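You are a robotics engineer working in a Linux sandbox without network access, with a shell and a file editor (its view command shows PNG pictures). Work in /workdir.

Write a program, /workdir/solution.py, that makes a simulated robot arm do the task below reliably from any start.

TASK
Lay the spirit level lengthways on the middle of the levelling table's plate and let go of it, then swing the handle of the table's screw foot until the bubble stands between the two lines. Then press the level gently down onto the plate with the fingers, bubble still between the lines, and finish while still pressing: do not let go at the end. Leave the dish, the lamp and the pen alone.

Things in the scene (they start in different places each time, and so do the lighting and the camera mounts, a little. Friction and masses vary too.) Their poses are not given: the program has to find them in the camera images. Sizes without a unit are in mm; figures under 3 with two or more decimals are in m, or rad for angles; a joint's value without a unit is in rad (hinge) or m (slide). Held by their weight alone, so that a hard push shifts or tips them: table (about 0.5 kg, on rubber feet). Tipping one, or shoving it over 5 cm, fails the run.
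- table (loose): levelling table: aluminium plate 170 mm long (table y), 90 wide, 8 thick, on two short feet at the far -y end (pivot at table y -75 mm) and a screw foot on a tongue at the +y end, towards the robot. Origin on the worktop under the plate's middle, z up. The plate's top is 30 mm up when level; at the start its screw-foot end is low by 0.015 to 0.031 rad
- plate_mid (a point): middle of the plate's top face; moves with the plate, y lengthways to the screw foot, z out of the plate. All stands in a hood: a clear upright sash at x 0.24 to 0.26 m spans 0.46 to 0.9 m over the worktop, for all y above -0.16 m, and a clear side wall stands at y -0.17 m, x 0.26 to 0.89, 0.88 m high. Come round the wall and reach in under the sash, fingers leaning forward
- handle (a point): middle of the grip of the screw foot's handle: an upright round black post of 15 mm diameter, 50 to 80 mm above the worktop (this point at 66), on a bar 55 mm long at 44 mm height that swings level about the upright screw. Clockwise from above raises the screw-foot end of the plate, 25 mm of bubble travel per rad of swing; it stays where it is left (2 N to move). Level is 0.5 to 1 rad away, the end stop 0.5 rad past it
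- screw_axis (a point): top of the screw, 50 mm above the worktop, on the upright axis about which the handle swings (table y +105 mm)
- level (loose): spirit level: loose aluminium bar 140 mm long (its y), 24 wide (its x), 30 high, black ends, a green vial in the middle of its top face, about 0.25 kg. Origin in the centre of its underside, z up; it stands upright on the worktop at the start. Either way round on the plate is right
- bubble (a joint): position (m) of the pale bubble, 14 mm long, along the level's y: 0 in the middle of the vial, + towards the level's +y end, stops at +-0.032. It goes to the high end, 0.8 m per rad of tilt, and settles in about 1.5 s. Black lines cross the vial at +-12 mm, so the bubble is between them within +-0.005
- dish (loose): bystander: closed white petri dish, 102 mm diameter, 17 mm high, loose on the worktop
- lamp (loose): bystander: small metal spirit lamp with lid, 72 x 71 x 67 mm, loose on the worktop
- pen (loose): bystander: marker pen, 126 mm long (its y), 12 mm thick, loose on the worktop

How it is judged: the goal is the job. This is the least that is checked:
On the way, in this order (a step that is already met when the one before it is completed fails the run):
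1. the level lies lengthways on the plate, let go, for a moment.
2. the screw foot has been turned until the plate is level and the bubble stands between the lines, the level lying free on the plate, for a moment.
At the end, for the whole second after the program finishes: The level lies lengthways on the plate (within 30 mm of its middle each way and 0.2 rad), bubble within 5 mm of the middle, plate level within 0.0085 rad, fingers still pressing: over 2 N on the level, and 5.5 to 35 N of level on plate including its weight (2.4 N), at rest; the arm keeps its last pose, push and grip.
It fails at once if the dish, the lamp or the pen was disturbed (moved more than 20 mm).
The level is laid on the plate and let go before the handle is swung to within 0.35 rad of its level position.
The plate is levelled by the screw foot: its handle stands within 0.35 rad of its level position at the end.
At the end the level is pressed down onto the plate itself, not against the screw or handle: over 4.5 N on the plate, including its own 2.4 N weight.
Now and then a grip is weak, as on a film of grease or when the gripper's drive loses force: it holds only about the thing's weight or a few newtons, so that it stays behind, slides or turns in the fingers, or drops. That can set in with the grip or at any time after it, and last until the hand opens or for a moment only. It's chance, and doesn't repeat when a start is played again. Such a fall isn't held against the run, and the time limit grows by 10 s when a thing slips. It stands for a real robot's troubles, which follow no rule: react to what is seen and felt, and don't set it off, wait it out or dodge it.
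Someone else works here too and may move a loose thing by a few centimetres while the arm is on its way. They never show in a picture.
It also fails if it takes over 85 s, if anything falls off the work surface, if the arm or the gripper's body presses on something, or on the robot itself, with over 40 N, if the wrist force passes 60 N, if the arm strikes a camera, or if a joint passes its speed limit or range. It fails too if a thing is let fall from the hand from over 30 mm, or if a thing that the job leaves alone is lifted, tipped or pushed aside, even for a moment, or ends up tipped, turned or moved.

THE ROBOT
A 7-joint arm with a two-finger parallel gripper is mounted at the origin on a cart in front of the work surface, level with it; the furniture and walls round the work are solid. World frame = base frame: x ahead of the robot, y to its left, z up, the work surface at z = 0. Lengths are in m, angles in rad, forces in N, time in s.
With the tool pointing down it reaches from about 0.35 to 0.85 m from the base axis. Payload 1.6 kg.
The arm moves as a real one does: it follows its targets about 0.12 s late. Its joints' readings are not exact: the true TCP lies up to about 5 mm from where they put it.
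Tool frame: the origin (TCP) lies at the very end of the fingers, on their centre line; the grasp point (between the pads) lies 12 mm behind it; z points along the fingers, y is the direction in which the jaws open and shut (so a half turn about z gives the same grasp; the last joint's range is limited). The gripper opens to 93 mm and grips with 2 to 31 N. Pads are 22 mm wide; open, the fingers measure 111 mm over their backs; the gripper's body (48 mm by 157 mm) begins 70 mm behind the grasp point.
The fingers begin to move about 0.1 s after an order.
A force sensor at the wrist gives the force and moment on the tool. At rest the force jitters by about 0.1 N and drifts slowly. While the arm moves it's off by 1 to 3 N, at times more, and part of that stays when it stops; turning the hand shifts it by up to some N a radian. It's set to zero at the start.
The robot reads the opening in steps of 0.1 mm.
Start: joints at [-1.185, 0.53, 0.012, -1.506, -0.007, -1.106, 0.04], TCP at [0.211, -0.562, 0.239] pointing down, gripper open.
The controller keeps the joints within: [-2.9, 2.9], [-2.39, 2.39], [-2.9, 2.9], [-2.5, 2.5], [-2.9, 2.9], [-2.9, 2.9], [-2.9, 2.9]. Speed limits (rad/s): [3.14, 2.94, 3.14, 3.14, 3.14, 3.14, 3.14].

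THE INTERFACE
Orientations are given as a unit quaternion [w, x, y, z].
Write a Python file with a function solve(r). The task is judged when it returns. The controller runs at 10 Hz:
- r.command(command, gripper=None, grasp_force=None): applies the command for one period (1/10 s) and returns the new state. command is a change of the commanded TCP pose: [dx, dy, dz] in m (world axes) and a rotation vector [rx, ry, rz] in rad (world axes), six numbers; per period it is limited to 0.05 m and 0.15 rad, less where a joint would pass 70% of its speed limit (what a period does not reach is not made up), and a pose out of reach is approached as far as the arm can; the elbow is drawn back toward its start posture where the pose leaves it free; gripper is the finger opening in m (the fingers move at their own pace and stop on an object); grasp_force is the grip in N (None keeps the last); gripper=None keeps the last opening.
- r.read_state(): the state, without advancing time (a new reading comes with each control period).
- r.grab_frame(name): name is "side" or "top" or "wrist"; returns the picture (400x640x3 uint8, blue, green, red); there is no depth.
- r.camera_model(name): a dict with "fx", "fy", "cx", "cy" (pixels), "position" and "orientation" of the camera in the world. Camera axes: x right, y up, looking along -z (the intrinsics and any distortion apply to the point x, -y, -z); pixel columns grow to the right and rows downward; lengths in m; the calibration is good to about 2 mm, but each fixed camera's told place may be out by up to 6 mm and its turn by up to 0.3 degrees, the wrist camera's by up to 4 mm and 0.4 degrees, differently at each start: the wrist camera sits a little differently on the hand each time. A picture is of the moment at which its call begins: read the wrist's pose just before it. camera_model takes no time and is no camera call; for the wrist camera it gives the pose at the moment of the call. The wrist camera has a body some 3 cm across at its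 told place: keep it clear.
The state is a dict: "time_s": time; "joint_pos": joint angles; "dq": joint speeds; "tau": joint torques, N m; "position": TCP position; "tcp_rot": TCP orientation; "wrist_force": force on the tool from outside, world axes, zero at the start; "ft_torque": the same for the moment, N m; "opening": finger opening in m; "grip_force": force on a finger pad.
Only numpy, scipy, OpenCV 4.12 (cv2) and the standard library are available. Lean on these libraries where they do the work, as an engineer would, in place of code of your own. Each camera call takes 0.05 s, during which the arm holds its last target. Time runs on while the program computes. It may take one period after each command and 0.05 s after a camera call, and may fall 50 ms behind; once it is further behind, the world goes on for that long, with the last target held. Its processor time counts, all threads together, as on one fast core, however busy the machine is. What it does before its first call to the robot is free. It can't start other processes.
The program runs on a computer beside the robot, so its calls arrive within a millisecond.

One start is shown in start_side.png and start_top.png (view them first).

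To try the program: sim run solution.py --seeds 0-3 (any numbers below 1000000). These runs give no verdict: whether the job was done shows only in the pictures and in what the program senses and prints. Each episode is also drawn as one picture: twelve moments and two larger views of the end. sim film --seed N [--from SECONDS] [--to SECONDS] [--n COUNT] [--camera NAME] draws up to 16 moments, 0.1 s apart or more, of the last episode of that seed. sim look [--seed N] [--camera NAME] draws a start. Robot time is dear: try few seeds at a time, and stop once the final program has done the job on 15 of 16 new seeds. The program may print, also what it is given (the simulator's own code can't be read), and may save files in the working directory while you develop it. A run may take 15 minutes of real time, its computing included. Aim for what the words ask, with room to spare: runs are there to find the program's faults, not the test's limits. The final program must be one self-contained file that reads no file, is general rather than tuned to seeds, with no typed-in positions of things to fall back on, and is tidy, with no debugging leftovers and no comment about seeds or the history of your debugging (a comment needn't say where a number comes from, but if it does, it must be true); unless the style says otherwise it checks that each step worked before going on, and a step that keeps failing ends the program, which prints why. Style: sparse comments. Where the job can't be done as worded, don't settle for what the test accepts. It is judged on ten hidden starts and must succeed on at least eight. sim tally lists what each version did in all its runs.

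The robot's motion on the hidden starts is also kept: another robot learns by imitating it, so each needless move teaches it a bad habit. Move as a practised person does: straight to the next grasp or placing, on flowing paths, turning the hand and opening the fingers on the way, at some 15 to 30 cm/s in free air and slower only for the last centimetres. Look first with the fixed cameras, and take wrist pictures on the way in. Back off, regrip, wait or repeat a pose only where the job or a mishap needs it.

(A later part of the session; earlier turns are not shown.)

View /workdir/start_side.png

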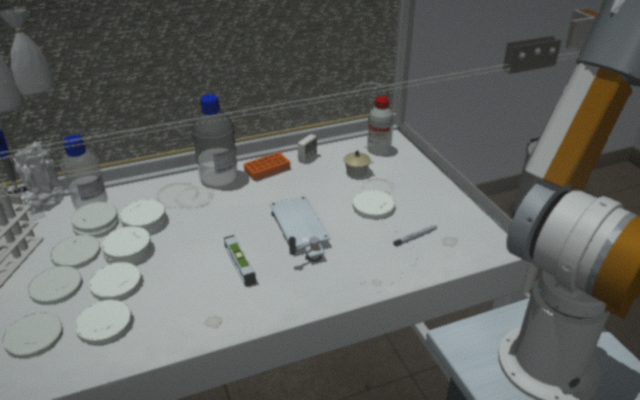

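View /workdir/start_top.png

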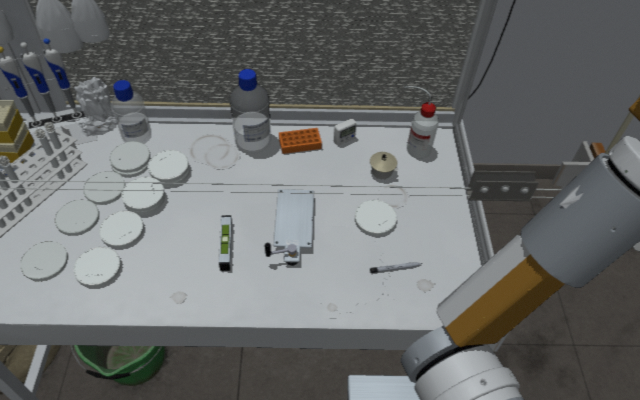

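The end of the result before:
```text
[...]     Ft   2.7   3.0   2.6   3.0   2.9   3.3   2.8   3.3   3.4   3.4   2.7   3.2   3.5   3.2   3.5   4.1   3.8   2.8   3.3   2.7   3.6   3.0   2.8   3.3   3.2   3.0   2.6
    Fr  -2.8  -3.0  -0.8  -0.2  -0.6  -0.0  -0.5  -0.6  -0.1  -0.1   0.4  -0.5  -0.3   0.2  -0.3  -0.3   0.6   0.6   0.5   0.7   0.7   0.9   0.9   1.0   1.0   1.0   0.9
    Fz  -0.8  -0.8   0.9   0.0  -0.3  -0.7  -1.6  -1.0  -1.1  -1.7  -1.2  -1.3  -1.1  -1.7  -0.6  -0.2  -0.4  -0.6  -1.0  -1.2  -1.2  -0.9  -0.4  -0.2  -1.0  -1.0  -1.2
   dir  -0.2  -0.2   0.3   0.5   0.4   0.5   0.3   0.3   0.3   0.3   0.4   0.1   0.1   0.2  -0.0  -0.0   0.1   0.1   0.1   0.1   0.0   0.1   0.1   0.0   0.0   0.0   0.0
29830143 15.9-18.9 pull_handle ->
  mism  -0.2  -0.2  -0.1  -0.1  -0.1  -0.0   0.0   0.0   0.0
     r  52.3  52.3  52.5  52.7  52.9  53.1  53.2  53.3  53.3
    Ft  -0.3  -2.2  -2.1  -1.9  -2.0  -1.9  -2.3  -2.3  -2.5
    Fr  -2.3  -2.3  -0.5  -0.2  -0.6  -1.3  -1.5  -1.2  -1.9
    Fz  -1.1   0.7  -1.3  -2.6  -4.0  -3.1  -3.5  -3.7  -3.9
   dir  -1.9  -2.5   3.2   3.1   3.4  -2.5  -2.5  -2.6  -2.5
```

```bash
cd /workdir && cat solution.py && sim tally | tail -30
```

```text
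"""Lay the spirit level on the levelling table, level the plate, press the level down.

Things are (x, y, yaw), yaw pointing away from the robot; hand poses are (x, y, z, yaw, lean).
"""
from itertools import combinations, product

import cv2
import numpy as np
from scipy.interpolate import BSpline
from scipy.ndimage import median_filter
from scipy.spatial.transform import Rotation

cv2.setNumThreads(1)

DT, ATTEMPTS = 0.1, 6
LEAN = 0.8
POSE_SCALE = np.array([1, 1, 1, 0.27, 0.27])  # turns count as the distance they move the wrist
SHOULDER, WRIST_TO_TCP, MIN_REACH = np.array([0, 0, 0.277]), 0.30, 0.355
# Spline points round the wall: the elbow folds back and comes down on the left, below the sash.
ROUTE = [(0.095, -0.356, 0.303, -0.819, 0.357), (0.158, -0.078, 0.381, -0.539, 0.608),
         (0.212, 0.170, 0.360, -0.310, 0.883), (0.273, 0.326, 0.195, -0.096, 0.970)]
HOOD_MIDDLE, HOOD_HALF = np.array([0.57, 0.25]), 0.33

LEVEL_SIZE, LEVEL_HEIGHT, VIAL_LENGTH, LINE_OFFSET = np.array([0.140, 0.024]), 0.030, 0.083, 0.012
PLATE_SIZE, PLATE_TOP, PLATE_LOW, PLATE_SLOPE = np.array([0.170, 0.090]), 0.030, 0.0283, 0.023
PLATE_DOTS = np.array([0.077 + 0.037j, 0.077 - 0.037j, -0.077 + 0.037j, -0.077 - 0.037j])
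SCREW_BACK, BAR, POST_Z, POST_TOP, POST_RADIUS = 0.105, 0.055, 0.066, 0.080, 0.0075
BUBBLE_PER_RAD, BUBBLE_OK = 0.0285, 0.0028  # as read from behind the handle
BODY_MIDDLE, BODY_HALF = np.array([0, 0, -0.142]), np.array([0.024, 0.082, 0.06])
PAD_HALF, GRASP_Z, GRIP = 0.011, 0.016, 22.0
TIP_GAP, GRIP_DEPTH = 0.011, 0.017
PRESS_BACK, PRESS_FORCE, BEAR_DOWN = 0.049, 10.0, 1.8


class Failure(Exception):
    """The job cannot go on."""


class Mishap(Exception):
    """A step went wrong and may be tried again."""


class WeakGrip(Exception):
    """The grip lost its force while the level can still be put back."""


def heading(yaw):
    return np.array([np.cos(yaw), np.sin(yaw)])


def to_world(thing, ahead, left=0.0):
    return thing[:2] + ahead * heading(thing[2]) + left * heading(thing[2] + np.pi / 2)


def to_local(thing, point):
    d = point[:2] - thing[:2]
    return np.array([d @ heading(thing[2]), d @ heading(thing[2] + np.pi / 2)])


def box_distance(point, half):
    return np.linalg.norm(np.maximum(abs(point) - half, 0))


def hand_rotation(pose):
    return Rotation.from_euler("ZYX", [pose[3], -pose[4], np.pi])


def offset(pose, ahead=0.0, up=0.0):
    return pose + np.r_[ahead * heading(pose[3]), up, 0, 0]


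def at_height(pose, z):
    return np.r_[pose[:2], z, pose[3:]]


def reachable_yaw(xy, z, yaw):
    """Turn the hand to the right until the elbow need not fold to its limit."""
    while yaw > -0.7:
        wrist = np.r_[xy, z] - hand_rotation([0, 0, 0, yaw, LEAN]).apply([0, 0, WRIST_TO_TCP])
        if np.linalg.norm(wrist - SHOULDER) > MIN_REACH:
            break
        yaw -= 0.02
    return yaw


class Shot:
    def __init__(self, robot, name):
        self.name, self.state = name, robot.read_state()
        cam = robot.camera_model(name)
        self.image = robot.grab_frame(name)
        self.eye = np.asarray(cam["position"])
        rot = Rotation.from_quat(cam["orientation"], scalar_first=True).as_matrix()
        lens = np.array([[cam["fx"], 0, cam["cx"]], [0, cam["fy"], cam["cy"]], [0, 0, 1]])
        self.matrix = lens @ np.diag([1, -1, -1]) @ rot.T

    def clear_of_fingers(self, point):
        if self.name != "wrist":
            return True
        rotation = Rotation.from_quat(self.state["tcp_rot"], scalar_first=True)
        tip = self.state["position"] + rotation.apply([PAD_HALF, 0, 0])
        _, rows, depths = self.matrix @ (np.array([point, tip]) - self.eye).T
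        return np.diff(rows / depths)[0] > 20

    def plan(self, centre, z, half, res, yaw=0.0):
        """View of the plane at height z, columns along yaw, and its pixel-to-world map."""
        nx, ny = np.round(np.broadcast_to(half, 2) / res).astype(int)
        axes = res * np.c_[heading(yaw), heading(yaw + np.pi / 2)]
        corner = centre[:2] - axes @ (nx, ny)
        plane = np.c_[np.r_[axes, [[0, 0]]], np.r_[corner, z] - self.eye]
        view = cv2.warpPerspective(self.image, self.matrix @ plane, (2 * nx + 1, 2 * ny + 1),
                                   flags=cv2.INTER_LINEAR | cv2.WARP_INVERSE_MAP)
        return view, lambda pixels: corner + np.asarray(pixels) @ axes.T


def vial_mask(view):
    b, g, r = cv2.split(view.astype(np.float32))
    return ((g - b > 0.2 * g + 4) & (g > 1.05 * r) & (r - b > 0.42 * (g - b))).astype(np.uint8)


def find_level(shot, near, base, half, res, held=False):
    """Pose of the level standing at height base. A held one is measured from the vial's far end."""
    view, world = shot.plan(near, base + LEVEL_HEIGHT, half, res)
    mask = cv2.morphologyEx(vial_mask(view), cv2.MORPH_OPEN, np.ones((int(0.002 / res) | 1,) * 2, np.uint8))
    mask = cv2.morphologyEx(mask, cv2.MORPH_CLOSE, np.ones((int(0.026 / res) | 1,) * 2, np.uint8),
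                            borderType=cv2.BORDER_REPLICATE)
    contours, _ = cv2.findContours(mask, cv2.RETR_EXTERNAL, cv2.CHAIN_APPROX_SIMPLE)
    for contour in sorted(contours, key=cv2.contourArea, reverse=True):
        box = world(cv2.boxPoints(cv2.minAreaRect(contour)))
        short, long = sorted((box[1] - box[0], box[2] - box[1]), key=np.linalg.norm)
        length = np.linalg.norm(long)
        if (0.04 if held else 0.074) < length < 0.098 and 0.011 < np.linalg.norm(short) < 0.025:
            axis = long / np.copysign(length, long[0])
            hidden = VIAL_LENGTH - length if held else 0.0
            return np.r_[box.mean(0) - axis * hidden / 2, np.arctan2(axis[1], axis[0])]
    return None


def find_dots(shot, near, half):
    """Small dark spots at the plate's height, as complex numbers, and their contrast."""
    # The fixed cameras see the spots faintly, and the sash's edge may run through them.
    contrast, roundness = (0.25, 0.82) if shot.name == "wrist" else (0.12, -1.0)
    view, world = shot.plan(near, PLATE_TOP - 0.001, half, 0.001)
    sharp = cv2.cvtColor(view, cv2.COLOR_BGR2GRAY).astype(np.float32)
    grey = cv2.GaussianBlur(sharp, (0, 0), 1.3)
    dip = 1 - (grey + 3) / (cv2.blur(grey, (13, 13)) + 3)
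    peaks = (dip == cv2.dilate(dip, np.ones((7, 7), np.uint8))) & (dip > 0.6 * contrast) & (grey > 3)
    pixels = np.argwhere(peaks[8:-8, 8:-8])[:, ::-1] + 8
    ring = np.round(6 * heading(np.arange(16) * np.pi / 8)).astype(int)
    around = np.sort(grey[pixels[:, 1:] + ring[1], pixels[:, :1] + ring[0]])
    strength = 1 - grey[pixels[:, 1], pixels[:, 0]] / (around[:, 4] + 1)
    spot = -cv2.GaussianBlur(np.float32(np.hypot(*np.mgrid[-5:6, -5:6]) <= 3), (0, 0), 1)
    likeness = cv2.matchTemplate(sharp, spot, cv2.TM_CCOEFF_NORMED)[pixels[:, 1] - 5, pixels[:, 0] - 5]
    best = [i for i in np.argsort(-strength) if strength[i] > contrast and likeness[i] > roundness][:30]
    return world(pixels[best]) @ (1, 1j), strength[best]


def find_table(shot, near, half, need, within=np.inf):
    """Pose of the plate from at least `need` of the dark screws in its corners."""
    dots, strength = find_dots(shot, near, half)
    best, best_score = None, 0.0
    for a, b in combinations(PLATE_DOTS, 2):
        turn = (dots[None] - dots[:, None]) / (b - a)
        for i, j in np.argwhere((abs(abs(turn) - 1) < 0.05) & (abs(np.angle(turn)) < 0.7)):
            gaps = abs((dots[i] + (PLATE_DOTS - a) * turn[i, j])[:, None] - dots)
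            seen = gaps.min(1) < 0.005
            match = gaps.argmin(1)[seen]
            score = np.minimum(strength[match], 0.4).sum() - 20 * gaps.min(1)[seen].sum()
            if seen.sum() >= need and score > best_score:
                model, found = PLATE_DOTS[seen], dots[match]
                yaw = np.angle(np.vdot(model - model.mean(), found - found.mean()))
                middle = found.mean() - model.mean() * np.exp(1j * yaw)
                if abs(middle - complex(*near[:2])) < within:
                    best, best_score = np.array([middle.real, middle.imag, yaw]), score
    return best


def find_post(shot, table):
    res, screw = 0.0005, to_world(table, -SCREW_BACK)
    view, world = shot.plan(screw, POST_Z, 0.10, res)
    value = view.max(2)
    if not value.any():
        return None
    black, usual = np.percentile(value[value > 0], (0.2, 60))
    dark = (value < black + 0.2 * (usual - black)).astype(np.uint8)
    dark = cv2.morphologyEx(dark, cv2.MORPH_OPEN, cv2.getStructuringElement(cv2.MORPH_ELLIPSE, (15, 15)))
    _, _, stats, centres = cv2.connectedComponentsWithStats(dark)
    for area, point in zip(stats[1:, cv2.CC_STAT_AREA] * res ** 2, world(centres[1:])):
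        slant = np.linalg.norm(point - shot.eye[:2]) / (shot.eye[2] - POST_Z)
        expected = np.pi * POST_RADIUS ** 2 + 2 * POST_RADIUS * 0.03 * slant
        on_bar = abs(np.linalg.norm(point - screw) - BAR) < 0.008 and abs(to_local(table, point)[1]) > 0.025
        if on_bar and 0.55 < area / expected < 1.4 and shot.clear_of_fingers(np.r_[point, POST_Z]):
            return point
    return None


def read_bubble(shot, level):
    """Distance of the bubble from midway between the lines, positive towards the far end."""
    res = 0.00025
    view, _ = shot.plan(level, PLATE_LOW + LEVEL_HEIGHT, (0.05, 0.003), res, level[2])
    strip = view.mean(0)
    along = (np.arange(len(strip)) - len(strip) // 2) * res
    blue, green = strip[:, 0], strip[:, 1]
    ink = np.clip(1 - green / (median_filter(green, 29) + 1), 0, 0.5)
    middles = along[abs(along) < 0.006]
    lines = sum(np.interp(middles + side * LINE_OFFSET, along, ink) for side in (-1, 1))
    if lines.max() < 0.2:
        return None
    along -= np.average(middles, weights=np.maximum(lines - 0.8 * lines.max(), 0))
    vial = abs(along) < VIAL_LENGTH / 2 - 0.005
    if vial_mask(strip[None])[0, vial].mean() < 0.4:
        return None
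    rise = blue[vial] - np.median(blue[vial])
    pale = (rise > 0.4 * rise.max()).astype(np.uint8)[None]
    # A line may cut the bubble in two.
    pale = cv2.morphologyEx(pale, cv2.MORPH_CLOSE, np.ones((1, 15), np.uint8))
    _, _, stats, centres = cv2.connectedComponentsWithStats(pale)
    for length, centre in zip(stats[1:, cv2.CC_STAT_WIDTH] * res, centres[1:, 0]):
        if rise.max() > 15 and 0.009 < length < 0.018:
            return along[vial][0] + centre * res
    return None


class Arm:
    def __init__(self, robot):
        self.robot = robot
        self.state = robot.read_state()
        self.rotation = Rotation.from_quat(self.state["tcp_rot"], scalar_first=True)
        yaw, pitch, _ = self.rotation.as_euler("ZYX")
        self.pose = np.r_[self.state["position"], yaw, -pitch]
        self.opening = self.grip = None

    @property
    def force(self):
        return np.asarray(self.state["wrist_force"])

    def step(self, pose):
        rotation = hand_rotation(pose)
        change = np.r_[pose[:3] - self.pose[:3], (rotation * self.rotation.inv()).as_rotvec()]
        self.pose, self.rotation = np.array(pose), rotation
        self.state = self.robot.command(change, self.opening, self.grip)

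    def hold(self, ticks=1):
        for _ in range(ticks):
            self.step(self.pose)

    def move(self, points, speed=0.27, end_speed=0.0, looks=(), look=None, goal=None, watch=None):
        """Follow the spline over points. At the given distances from the end, look() is run and the
        new goal() blended in; watch() is run at every tick and may end the move."""
        points = np.array([self.pose, *points])
        k = min(3, len(points) - 1)
        knots = np.r_[[0] * k, np.linspace(0, 1, len(points) - k + 1), [1] * k]
        path = BSpline(knots, points, k)(np.linspace(0, 1, 300))
        arc = np.r_[0, np.linalg.norm(np.diff(path, axis=0) * POSE_SCALE, axis=1).cumsum()]
        looks = sorted(looks, reverse=True)
        shift, wanted, left, v, calm = np.zeros(5), np.zeros(5), arc[-1], 0.0, self.force
        while True:
            lag = np.linalg.norm((wanted - shift) * POSE_SCALE)
            if left < 0.0003 and lag < 0.0003:
                return
            # A large correction is finished before the last centimetres are travelled.
            room = max(left - (0.035 if lag > 0.006 else 0.0), 0.0)
            v = min(v + 0.06, speed, max(np.sqrt(end_speed ** 2 + 0.45 * room) - 0.02, 0.015 * (room > 0)))
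            left = max(left - v * DT, 0.0)
            if lag > 0:
                shift = shift + (wanted - shift) * min(1.0, np.clip(0.4 * lag, 0.001, 0.012) / lag)
            self.step(np.array([np.interp(arc[-1] - left, arc, column) for column in path.T]) + shift)
            if watch and watch():
                return
            self.check_force(calm)
            if looks and left <= looks[0]:
                looks = [d for d in looks if d < left]
                look()
                wanted = goal() - points[-1]

    def stop(self):
        self.step(np.r_[self.state["position"], self.pose[3:]])

    def check_force(self, calm):
        if np.linalg.norm(self.force - calm) > 15:
            self.stop()
            raise Mishap("the hand ran into something")

    def touch_down(self, threshold, lowest):
        """Creep down until the upward force has grown by threshold; returns the force before contact."""
        free = [self.force[2]]
        while self.pose[2] > lowest:
            self.step(offset(self.pose, up=-0.001))
            rise = self.force[2] - np.median(free)
            if rise > threshold:
                return np.median(free)
            if rise < 1.0:
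                free.append(self.force[2])
        raise Mishap("nothing was felt under the hand")

    def close(self, grip):
        self.opening, self.grip = 0.0, grip
        self.hold(2)
        for _ in range(15):
            before = self.state["opening"]
            self.hold()
            if before - self.state["opening"] < 0.0005:
                break
        return self.state["opening"]

    def release(self, opening):
        clear = min(self.state["opening"] + 0.006, opening - 0.001)
        self.opening = opening
        for _ in range(10):
            self.hold()
            if self.state["opening"] > clear:
                break


class Job:
    def __init__(self, robot):
        self.robot, self.arm = robot, Arm(robot)
        self.level = self.table = None
        self.handle = None  # the post's place in the table's frame
        self.base = 0.0  # height of what the level stands on
        self.camera_bias = 0.0  # how far to the left the wrist camera sees things
        self.slid = 0.0  # how far swinging the handle has shifted the table
        self.inside = False

    @property
    def post(self):
        return to_world(self.table, *self.handle)

    @property
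    def screw(self):
        return to_world(self.table, -SCREW_BACK)

    def run(self):
        self.survey()
        for attempt in range(ATTEMPTS):
            try:
                if attempt:
                    self.find_again()
                if not self.well_laid():
< truncated lines 339-383 >
...e = level, base
                return True
        return False

    def see_held(self, shot):
        """Where the level's middle is seen from the fingertips: (ahead, left)."""
        tcp = shot.state["position"]
        yaw = Rotation.from_quat(shot.state["tcp_rot"], scalar_first=True).as_euler("ZYX")[0]
        level = find_level(shot, tcp, tcp[2] - GRASP_Z, 0.09, 0.0005, held=True)
        return None if level is None else to_local(np.r_[tcp[:2], yaw], level)

    def over_plate(self, level):
        return self.table is not None and box_distance(to_local(self.table, level), PLATE_SIZE / 2) == 0

    def well_laid(self):
        return (self.base > 0 and abs(to_local(self.table, self.level)).max() < 0.015
                and abs(self.level[2] - self.table[2]) < 0.1)

    def find_again(self):
        arm = self.arm
        if not self.inside:
            raise Failure("the way into the hood is blocked")
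        if arm.opening == 0 and arm.state["opening"] > POST_RADIUS:
            arm.release(0.036)
        xy = to_world(self.level, -0.08)
        view = np.r_[xy, 0.115, reachable_yaw(xy, 0.115, arm.pose[3]), LEAN]
        arm.move([at_height(arm.pose, 0.115), view], 0.2)
        shot = Shot(self.robot, "wrist")
        self.see_table(shot)
        self.see_post(shot)
        if not (self.see_level(shot, 0.25) or any(self.see_level(Shot(self.robot, c), 0.25) for c in ("top", "side"))):
            raise Failure("the level is not to be seen standing upright")

    def grasp_pose(self):
        """The grasp nearest the middle and to the usual lean that keeps the hand off the post."""
        def pose(ahead, lean):
            xy = to_world(self.level, 0.004 + ahead, -self.camera_bias)
            return np.r_[xy, self.base + GRASP_Z, self.level[2], lean]

        def room(grasp):
            top = hand_rotation(grasp).inv().apply(np.r_[self.post, POST_TOP] - grasp[:3])
            return min(box_distance(top - BODY_MIDDLE, BODY_HALF) - POST_RADIUS, 0.008)

        options = product(np.arange(-3, 4) * 0.01, (0.75, 0.69, 0.63, 0.57, 0.51))
        grasps = [pose(*option) for option in sorted(options, key=lambda o: abs(o[0]) / 0.025 - o[1] / 0.1)]
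        return grasps[0] if self.handle is None else max(grasps, key=room)

    def reach_for_level(self):
        arm = self.arm

        def look():
            shot = Shot(self.robot, "wrist")
            self.see_table(shot)
            if self.handle is None:
                self.see_post(shot)
            self.see_level(shot)

        def goal():
            grasp, arm.opening = self.grasp_pose(), 0.055
            if self.table is not None and not self.base:
                to_plate = box_distance(to_local(self.table, grasp), PLATE_SIZE / 2)
                arm.opening = np.clip(2 * (to_plate - 0.014), 0.032, 0.055)
            return grasp

        end = goal()
        route = [] if self.inside else ROUTE
        try:
            arm.move([*route, offset(end, -0.04, 0.08), end], looks=(0.25, 0.17, 0.10, 0.05), look=look, goal=goal)
        finally:
            self.inside = self.inside or np.linalg.norm(arm.pose[:3] - end[:3]) < 0.2
        if self.table is None:
            raise Mishap("the table has not been seen")

    def lay_level(self):
        for _ in range(3):
            grasp = self.arm.pose
            try:
                return self.place(self.grip())
            except WeakGrip:
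                print("the grip gave way at lift-off: gripping again")
                self.arm.move([grasp], 0.1)
                self.arm.release(0.034)
        raise Mishap("the grip stays weak")

    def grip(self):
        if abs(self.arm.close(GRIP) - LEVEL_SIZE[1]) > 0.004:
            raise Mishap("the fingers did not close on the level")
        held = self.see_held(Shot(self.robot, "wrist"))
        if held is None:
            raise Mishap("the level does not show between the fingers")
        self.camera_bias = np.clip(held[1], -0.006, 0.006)
        return held

    def place(self, held):
        arm, start, slack, carried = self.arm, self.arm.pose, 0.003, []
        lean = start[4] + (0.0 if self.base else PLATE_SLOPE)

        def goal():
            return np.r_[to_world(self.table, *-held), PLATE_LOW + GRASP_Z + slack, self.table[2], lean]

        def landed():
            if arm.state["opening"] < LEVEL_SIZE[1] - 0.006:
                self.level = np.r_[arm.state["position"][:2], arm.pose[3]]
                raise Mishap("the level slipped out of the fingers")
            if arm.state["grip_force"] < 0.6 * GRIP and np.linalg.norm(arm.pose[:2] - start[:2]) < 0.008:
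                raise WeakGrip
            carried.append(arm.force[2])
            return np.linalg.norm(arm.pose[:2] - goal()[:2]) < 0.012 and carried[-1] - np.median(carried) > 5

        def look():
            nonlocal held, slack
            shot = Shot(self.robot, "wrist")
            self.see_table(shot)
            now = self.see_held(shot)
            if now is None or abs(now[1] - held[1]) > 0.004:
                slack = 0.012
            elif abs(now[0] - held[0]) > 0.0015:  # it has slid, and may hang lower
                held, slack = now, 0.012

        end = goal()
        z = self.carry_height()
        arm.move([at_height(start, z), at_height(end, z), end], 0.22, 0.03,
                 looks=(0.20, 0.13, 0.06), look=look, goal=goal, watch=landed)
        self.level, self.base = self.table.copy(), PLATE_LOW
        if landed():
            arm.stop()
        else:
            arm.touch_down(2.0, PLATE_LOW + GRASP_Z - 0.006)
        arm.release(0.042)

    def carry_height(self):
        """Height of the spline's corners: low, unless the level must pass over the post."""
        if self.handle is not None:
            way = np.linspace(self.level, self.table, 30)
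            if min(box_distance(to_local(p, self.post), LEVEL_SIZE / 2) for p in way) < POST_RADIUS + 0.01:
                return POST_TOP + GRASP_Z + 0.06
        return PLATE_LOW + GRASP_Z + 0.045

    def push_pose(self, post, yaw):
        reach = np.sqrt(POST_RADIUS ** 2 - TIP_GAP ** 2 / 4) + PAD_HALF * np.cos(LEAN)
        return np.r_[to_world(np.r_[post, yaw], -reach, -self.camera_bias), POST_Z - 0.003, yaw, LEAN]

    def handle_azimuth(self):
        x, y = self.post - self.screw
        return np.arctan2(y, x)

    def view_handle(self):
        """Go to just behind the handle, looking at it, the plate and the level on the way."""
        arm, seen = self.arm, set()

        def goal():
            return offset(self.push_pose(self.post, yaw), -0.014)

        def look():
            shot = Shot(self.robot, "wrist")
            self.see_table(shot)
            if self.see_level(shot):
                seen.add("level")
            if self.see_post(shot):
                seen.add("handle")

        def close_when_clear():
            if arm.state["position"][2] > 0.08:
                arm.opening = TIP_GAP

        def rise():
            return np.r_[offset(arm.pose, -0.015)[:2], 0.12, arm.pose[3], LEAN]

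        if self.handle is None:
            xy = to_world(self.table, -SCREW_BACK - 0.07)
            arm.move([rise(), np.r_[xy, 0.12, reachable_yaw(xy, 0.12, self.table[2]), LEAN]], watch=close_when_clear)
            look()
        if self.handle is not None:
            yaw = np.clip(self.handle_azimuth() - np.pi / 2 - 0.4, -0.25, 0.15)
            yaw = reachable_yaw(self.post - (0.03, 0), POST_Z, yaw)
            end = goal()
            arm.move([rise(), offset(end, -0.025, 0.07), offset(end, -0.02, 0.005), end], 0.22,
                     looks=(0.10, 0.04, 0.015), look=look, goal=goal, watch=close_when_clear)
        for thing in ("level", "handle"):
            if thing not in seen:
                raise Mishap(f"the {thing} cannot be seen")
        if not self.well_laid():
            raise Mishap("the level is not on the middle of the plate")

    def bubble(self, post=None):
        """Read the bubble; post is where the fingers left the handle, in case they hide it."""
        for _ in range(3):
            shot = Shot(self.robot, "wrist")
            self.see_table(shot)
            if not self.see_post(shot) and post is not None:
                self.handle = to_local(self.table, post)
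            self.see_level(shot, 0.09)
            position = read_bubble(shot, self.level)
            if position is not None:
                return position
            self.arm.hold()
        raise Mishap("the bubble cannot be seen")

    def settled_bubble(self, post):
        position = self.bubble(post)
        for _ in range(10):
            self.arm.hold(3)
            before, position = position, self.bubble(post)
            if abs(position - before) < 0.0006:
                break
        return position

    def swing(self, angle, ahead, calm):
        """Take the post clockwise about the screw; returns where it was left."""
        arm, start, first_yaw = self.arm, self.handle_azimuth(), self.arm.pose[3]
        turn = np.clip(first_yaw - max(start - angle - np.pi / 2, -0.25), 0, 0.3 * abs(angle))
        radius, give, lift = np.linalg.norm(self.post - self.screw), np.zeros(2), 0.0
        for u in (1 - np.cos(np.linspace(0.3, np.pi, int(abs(angle) / 0.05) + 4)[1:])) / 2:
            azimuth, yaw = start - angle * u, first_yaw - turn * u
            # Giving way across the push and bearing down a little keep the table from sliding.
            force = arm.force - calm
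            across = heading(yaw + np.pi / 2 + np.clip(azimuth - np.pi / 2 - yaw, -0.35, 0.35))
            give += across * np.clip(0.00015 * force[:2] @ across, -0.0006, 0.0006)
            give *= 0.006 / max(np.linalg.norm(give), 0.006)
            lift = np.clip(lift + 0.00012 * (force[2] - BEAR_DOWN), -0.002, 0.006)
            post = self.screw + radius * heading(azimuth) + give
            arm.step(offset(self.push_pose(post, yaw), ahead, lift))
            arm.check_force(calm)
        arm.hold()
        return post

    def push_handle(self, angle):
        """Seat the post in the gap between the fingertips and push it round."""
        arm, calm = self.arm, self.arm.force
        forward, expected = heading(arm.pose[3]), self.push_pose(self.post, arm.pose[3])
        arm.move([offset(expected, -0.004)], 0.05, 0.035)
        while (calm - arm.force)[:2] @ forward < 1.2:
            if (arm.pose - expected)[:2] @ forward > 0.012:
                raise Mishap("the fingers missed the handle")
            arm.step(offset(arm.pose, 0.0012))
        post = self.swing(angle, (arm.state["position"] - expected[:3])[:2] @ forward, calm)
        arm.move([offset(arm.pose, -0.014)], 0.1)
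        return post

    def pull_handle(self, angle):
        arm, calm = self.arm, self.arm.force
        arm.release(0.032)
        arm.move([offset(self.push_pose(self.post, arm.pose[3]), GRIP_DEPTH)], 0.08)
        if arm.close(4.0) < POST_RADIUS:
            raise Mishap("the fingers did not close on the handle")
        post = self.swing(angle, GRIP_DEPTH, calm)
        arm.release(0.028)
        arm.move([offset(arm.pose, -GRIP_DEPTH - 0.014)], 0.08)
        arm.opening, arm.grip = TIP_GAP, GRIP
        return post

    def level_plate(self):
        position = self.bubble()
        for _ in range(4):
            if abs(position) < BUBBLE_OK:
                return
            stood = self.table
            post = (self.push_handle if position > 0 else self.pull_handle)(position / BUBBLE_PER_RAD)
            before, position = position, self.settled_bubble(post)
            self.slid += np.linalg.norm(self.table[:2] - stood[:2])
            if self.slid > 0.03 and abs(position) > BUBBLE_OK:
                raise Failure("the table slides instead of the handle turning")
            if abs(before) > 0.006 and abs(position - before) < 0.25 * abs(before):
                raise Mishap("the handle did not follow the fingers")
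        raise Mishap("the bubble does not come to the middle")

    def press(self):
        arm = self.arm
        top = PLATE_TOP + LEVEL_HEIGHT + PAD_HALF * np.sin(LEAN)

        def goal():
            xy = to_world(self.level, -PRESS_BACK + PAD_HALF * np.cos(LEAN), -self.camera_bias)
            return np.r_[xy, top + 0.006, self.level[2], LEAN]

        arm.opening, end = 0.004, goal()
        arm.move([offset(arm.pose, -0.004, 0.05), offset(end, -0.015, 0.04), end], 0.18, 0.03,
                 looks=(0.05,), look=lambda: self.see_level(Shot(self.robot, "wrist")), goal=goal)
        zero = arm.touch_down(2.5, top - 0.009)
        steady = 0
        for _ in range(40):
            error = PRESS_FORCE - (arm.force[2] - zero)
            steady = steady + 1 if abs(error) < 2.5 else 0
            if steady >= 6:
                break
            arm.step(offset(arm.pose, up=0.0 if steady else -np.clip(error * 4e-5, -0.0005, 0.0005)))
        else:
            raise Mishap("the pressing force does not settle")
        position = self.bubble()
        if abs(position) > 0.004 or not self.well_laid():
            raise Mishap("the bubble or the level has left the middle")
        print(f"pressing with {arm.force[2] - zero:.1f} N, bubble {1000 * position:+.1f} mm from the middle")


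def solve(r):
    try:
        Job(r).run()
    except Failure as failure:
        print(f"stopped: {failure}")
versions 1-5: 17 runs
version 6, probe4.py: 1 runs, on seeds 0; peak wrist force 1 N, highest fall 0 mm, largest shift of a thing to be left alone 0 mm
version 7, dev.py: 1 runs, on seeds 0; peak wrist force 1 N, highest fall 0 mm, largest shift of a thing to be left alone 0 mm
version 8, dev.py: 1 runs, on seeds 0; peak wrist force 10 N, highest fall 0 mm, largest shift of a thing to be left alone 0 mm
version 9, dev.py: 4 runs, on seeds 1-4; peak wrist force 12 N, highest fall 12 mm, largest shift of a thing to be left alone 0 mm
version 10, dev.py: 6 runs, on seeds 3,5-9; peak wrist force 12 N, highest fall 0 mm, largest shift of a thing to be left alone 0 mm
version 11, dev.py: 4 runs, on seeds 5-6,8,10; peak wrist force 9 N, highest fall 0 mm, largest shift of a thing to be left alone 0 mm
version 12, dev.py: 3 runs, on seeds 6,8-9; peak wrist force 9 N, highest fall 0 mm, largest shift of a thing to be left alone 0 mm
version 13, dev.py: 1 runs, on seeds 6; peak wrist force 9 N, highest fall 0 mm, largest shift of a thing to be left alone 0 mm
version 14, dev.py: 4 runs, on seeds 0-1,7,11; peak wrist force 14 N, highest fall 19 mm, largest shift of a thing to be left alone 0 mm
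version 15, dev.py: 8 runs, on seeds 20-27; peak wrist force 11 N, highest fall 0 mm, largest shift of a thing to be left alone 0 mm
version 16, dev.py: 1 runs, on seeds 2; peak wrist force 11 N, highest fall 0 mm, largest shift of a thing to be left alone 0 mm
version 17, dev.py: 1 runs, on seeds 8; peak wrist force 12 N, highest fall 0 mm, largest shift of a thing to be left alone 0 mm
The program as it stands hasn't run.
```

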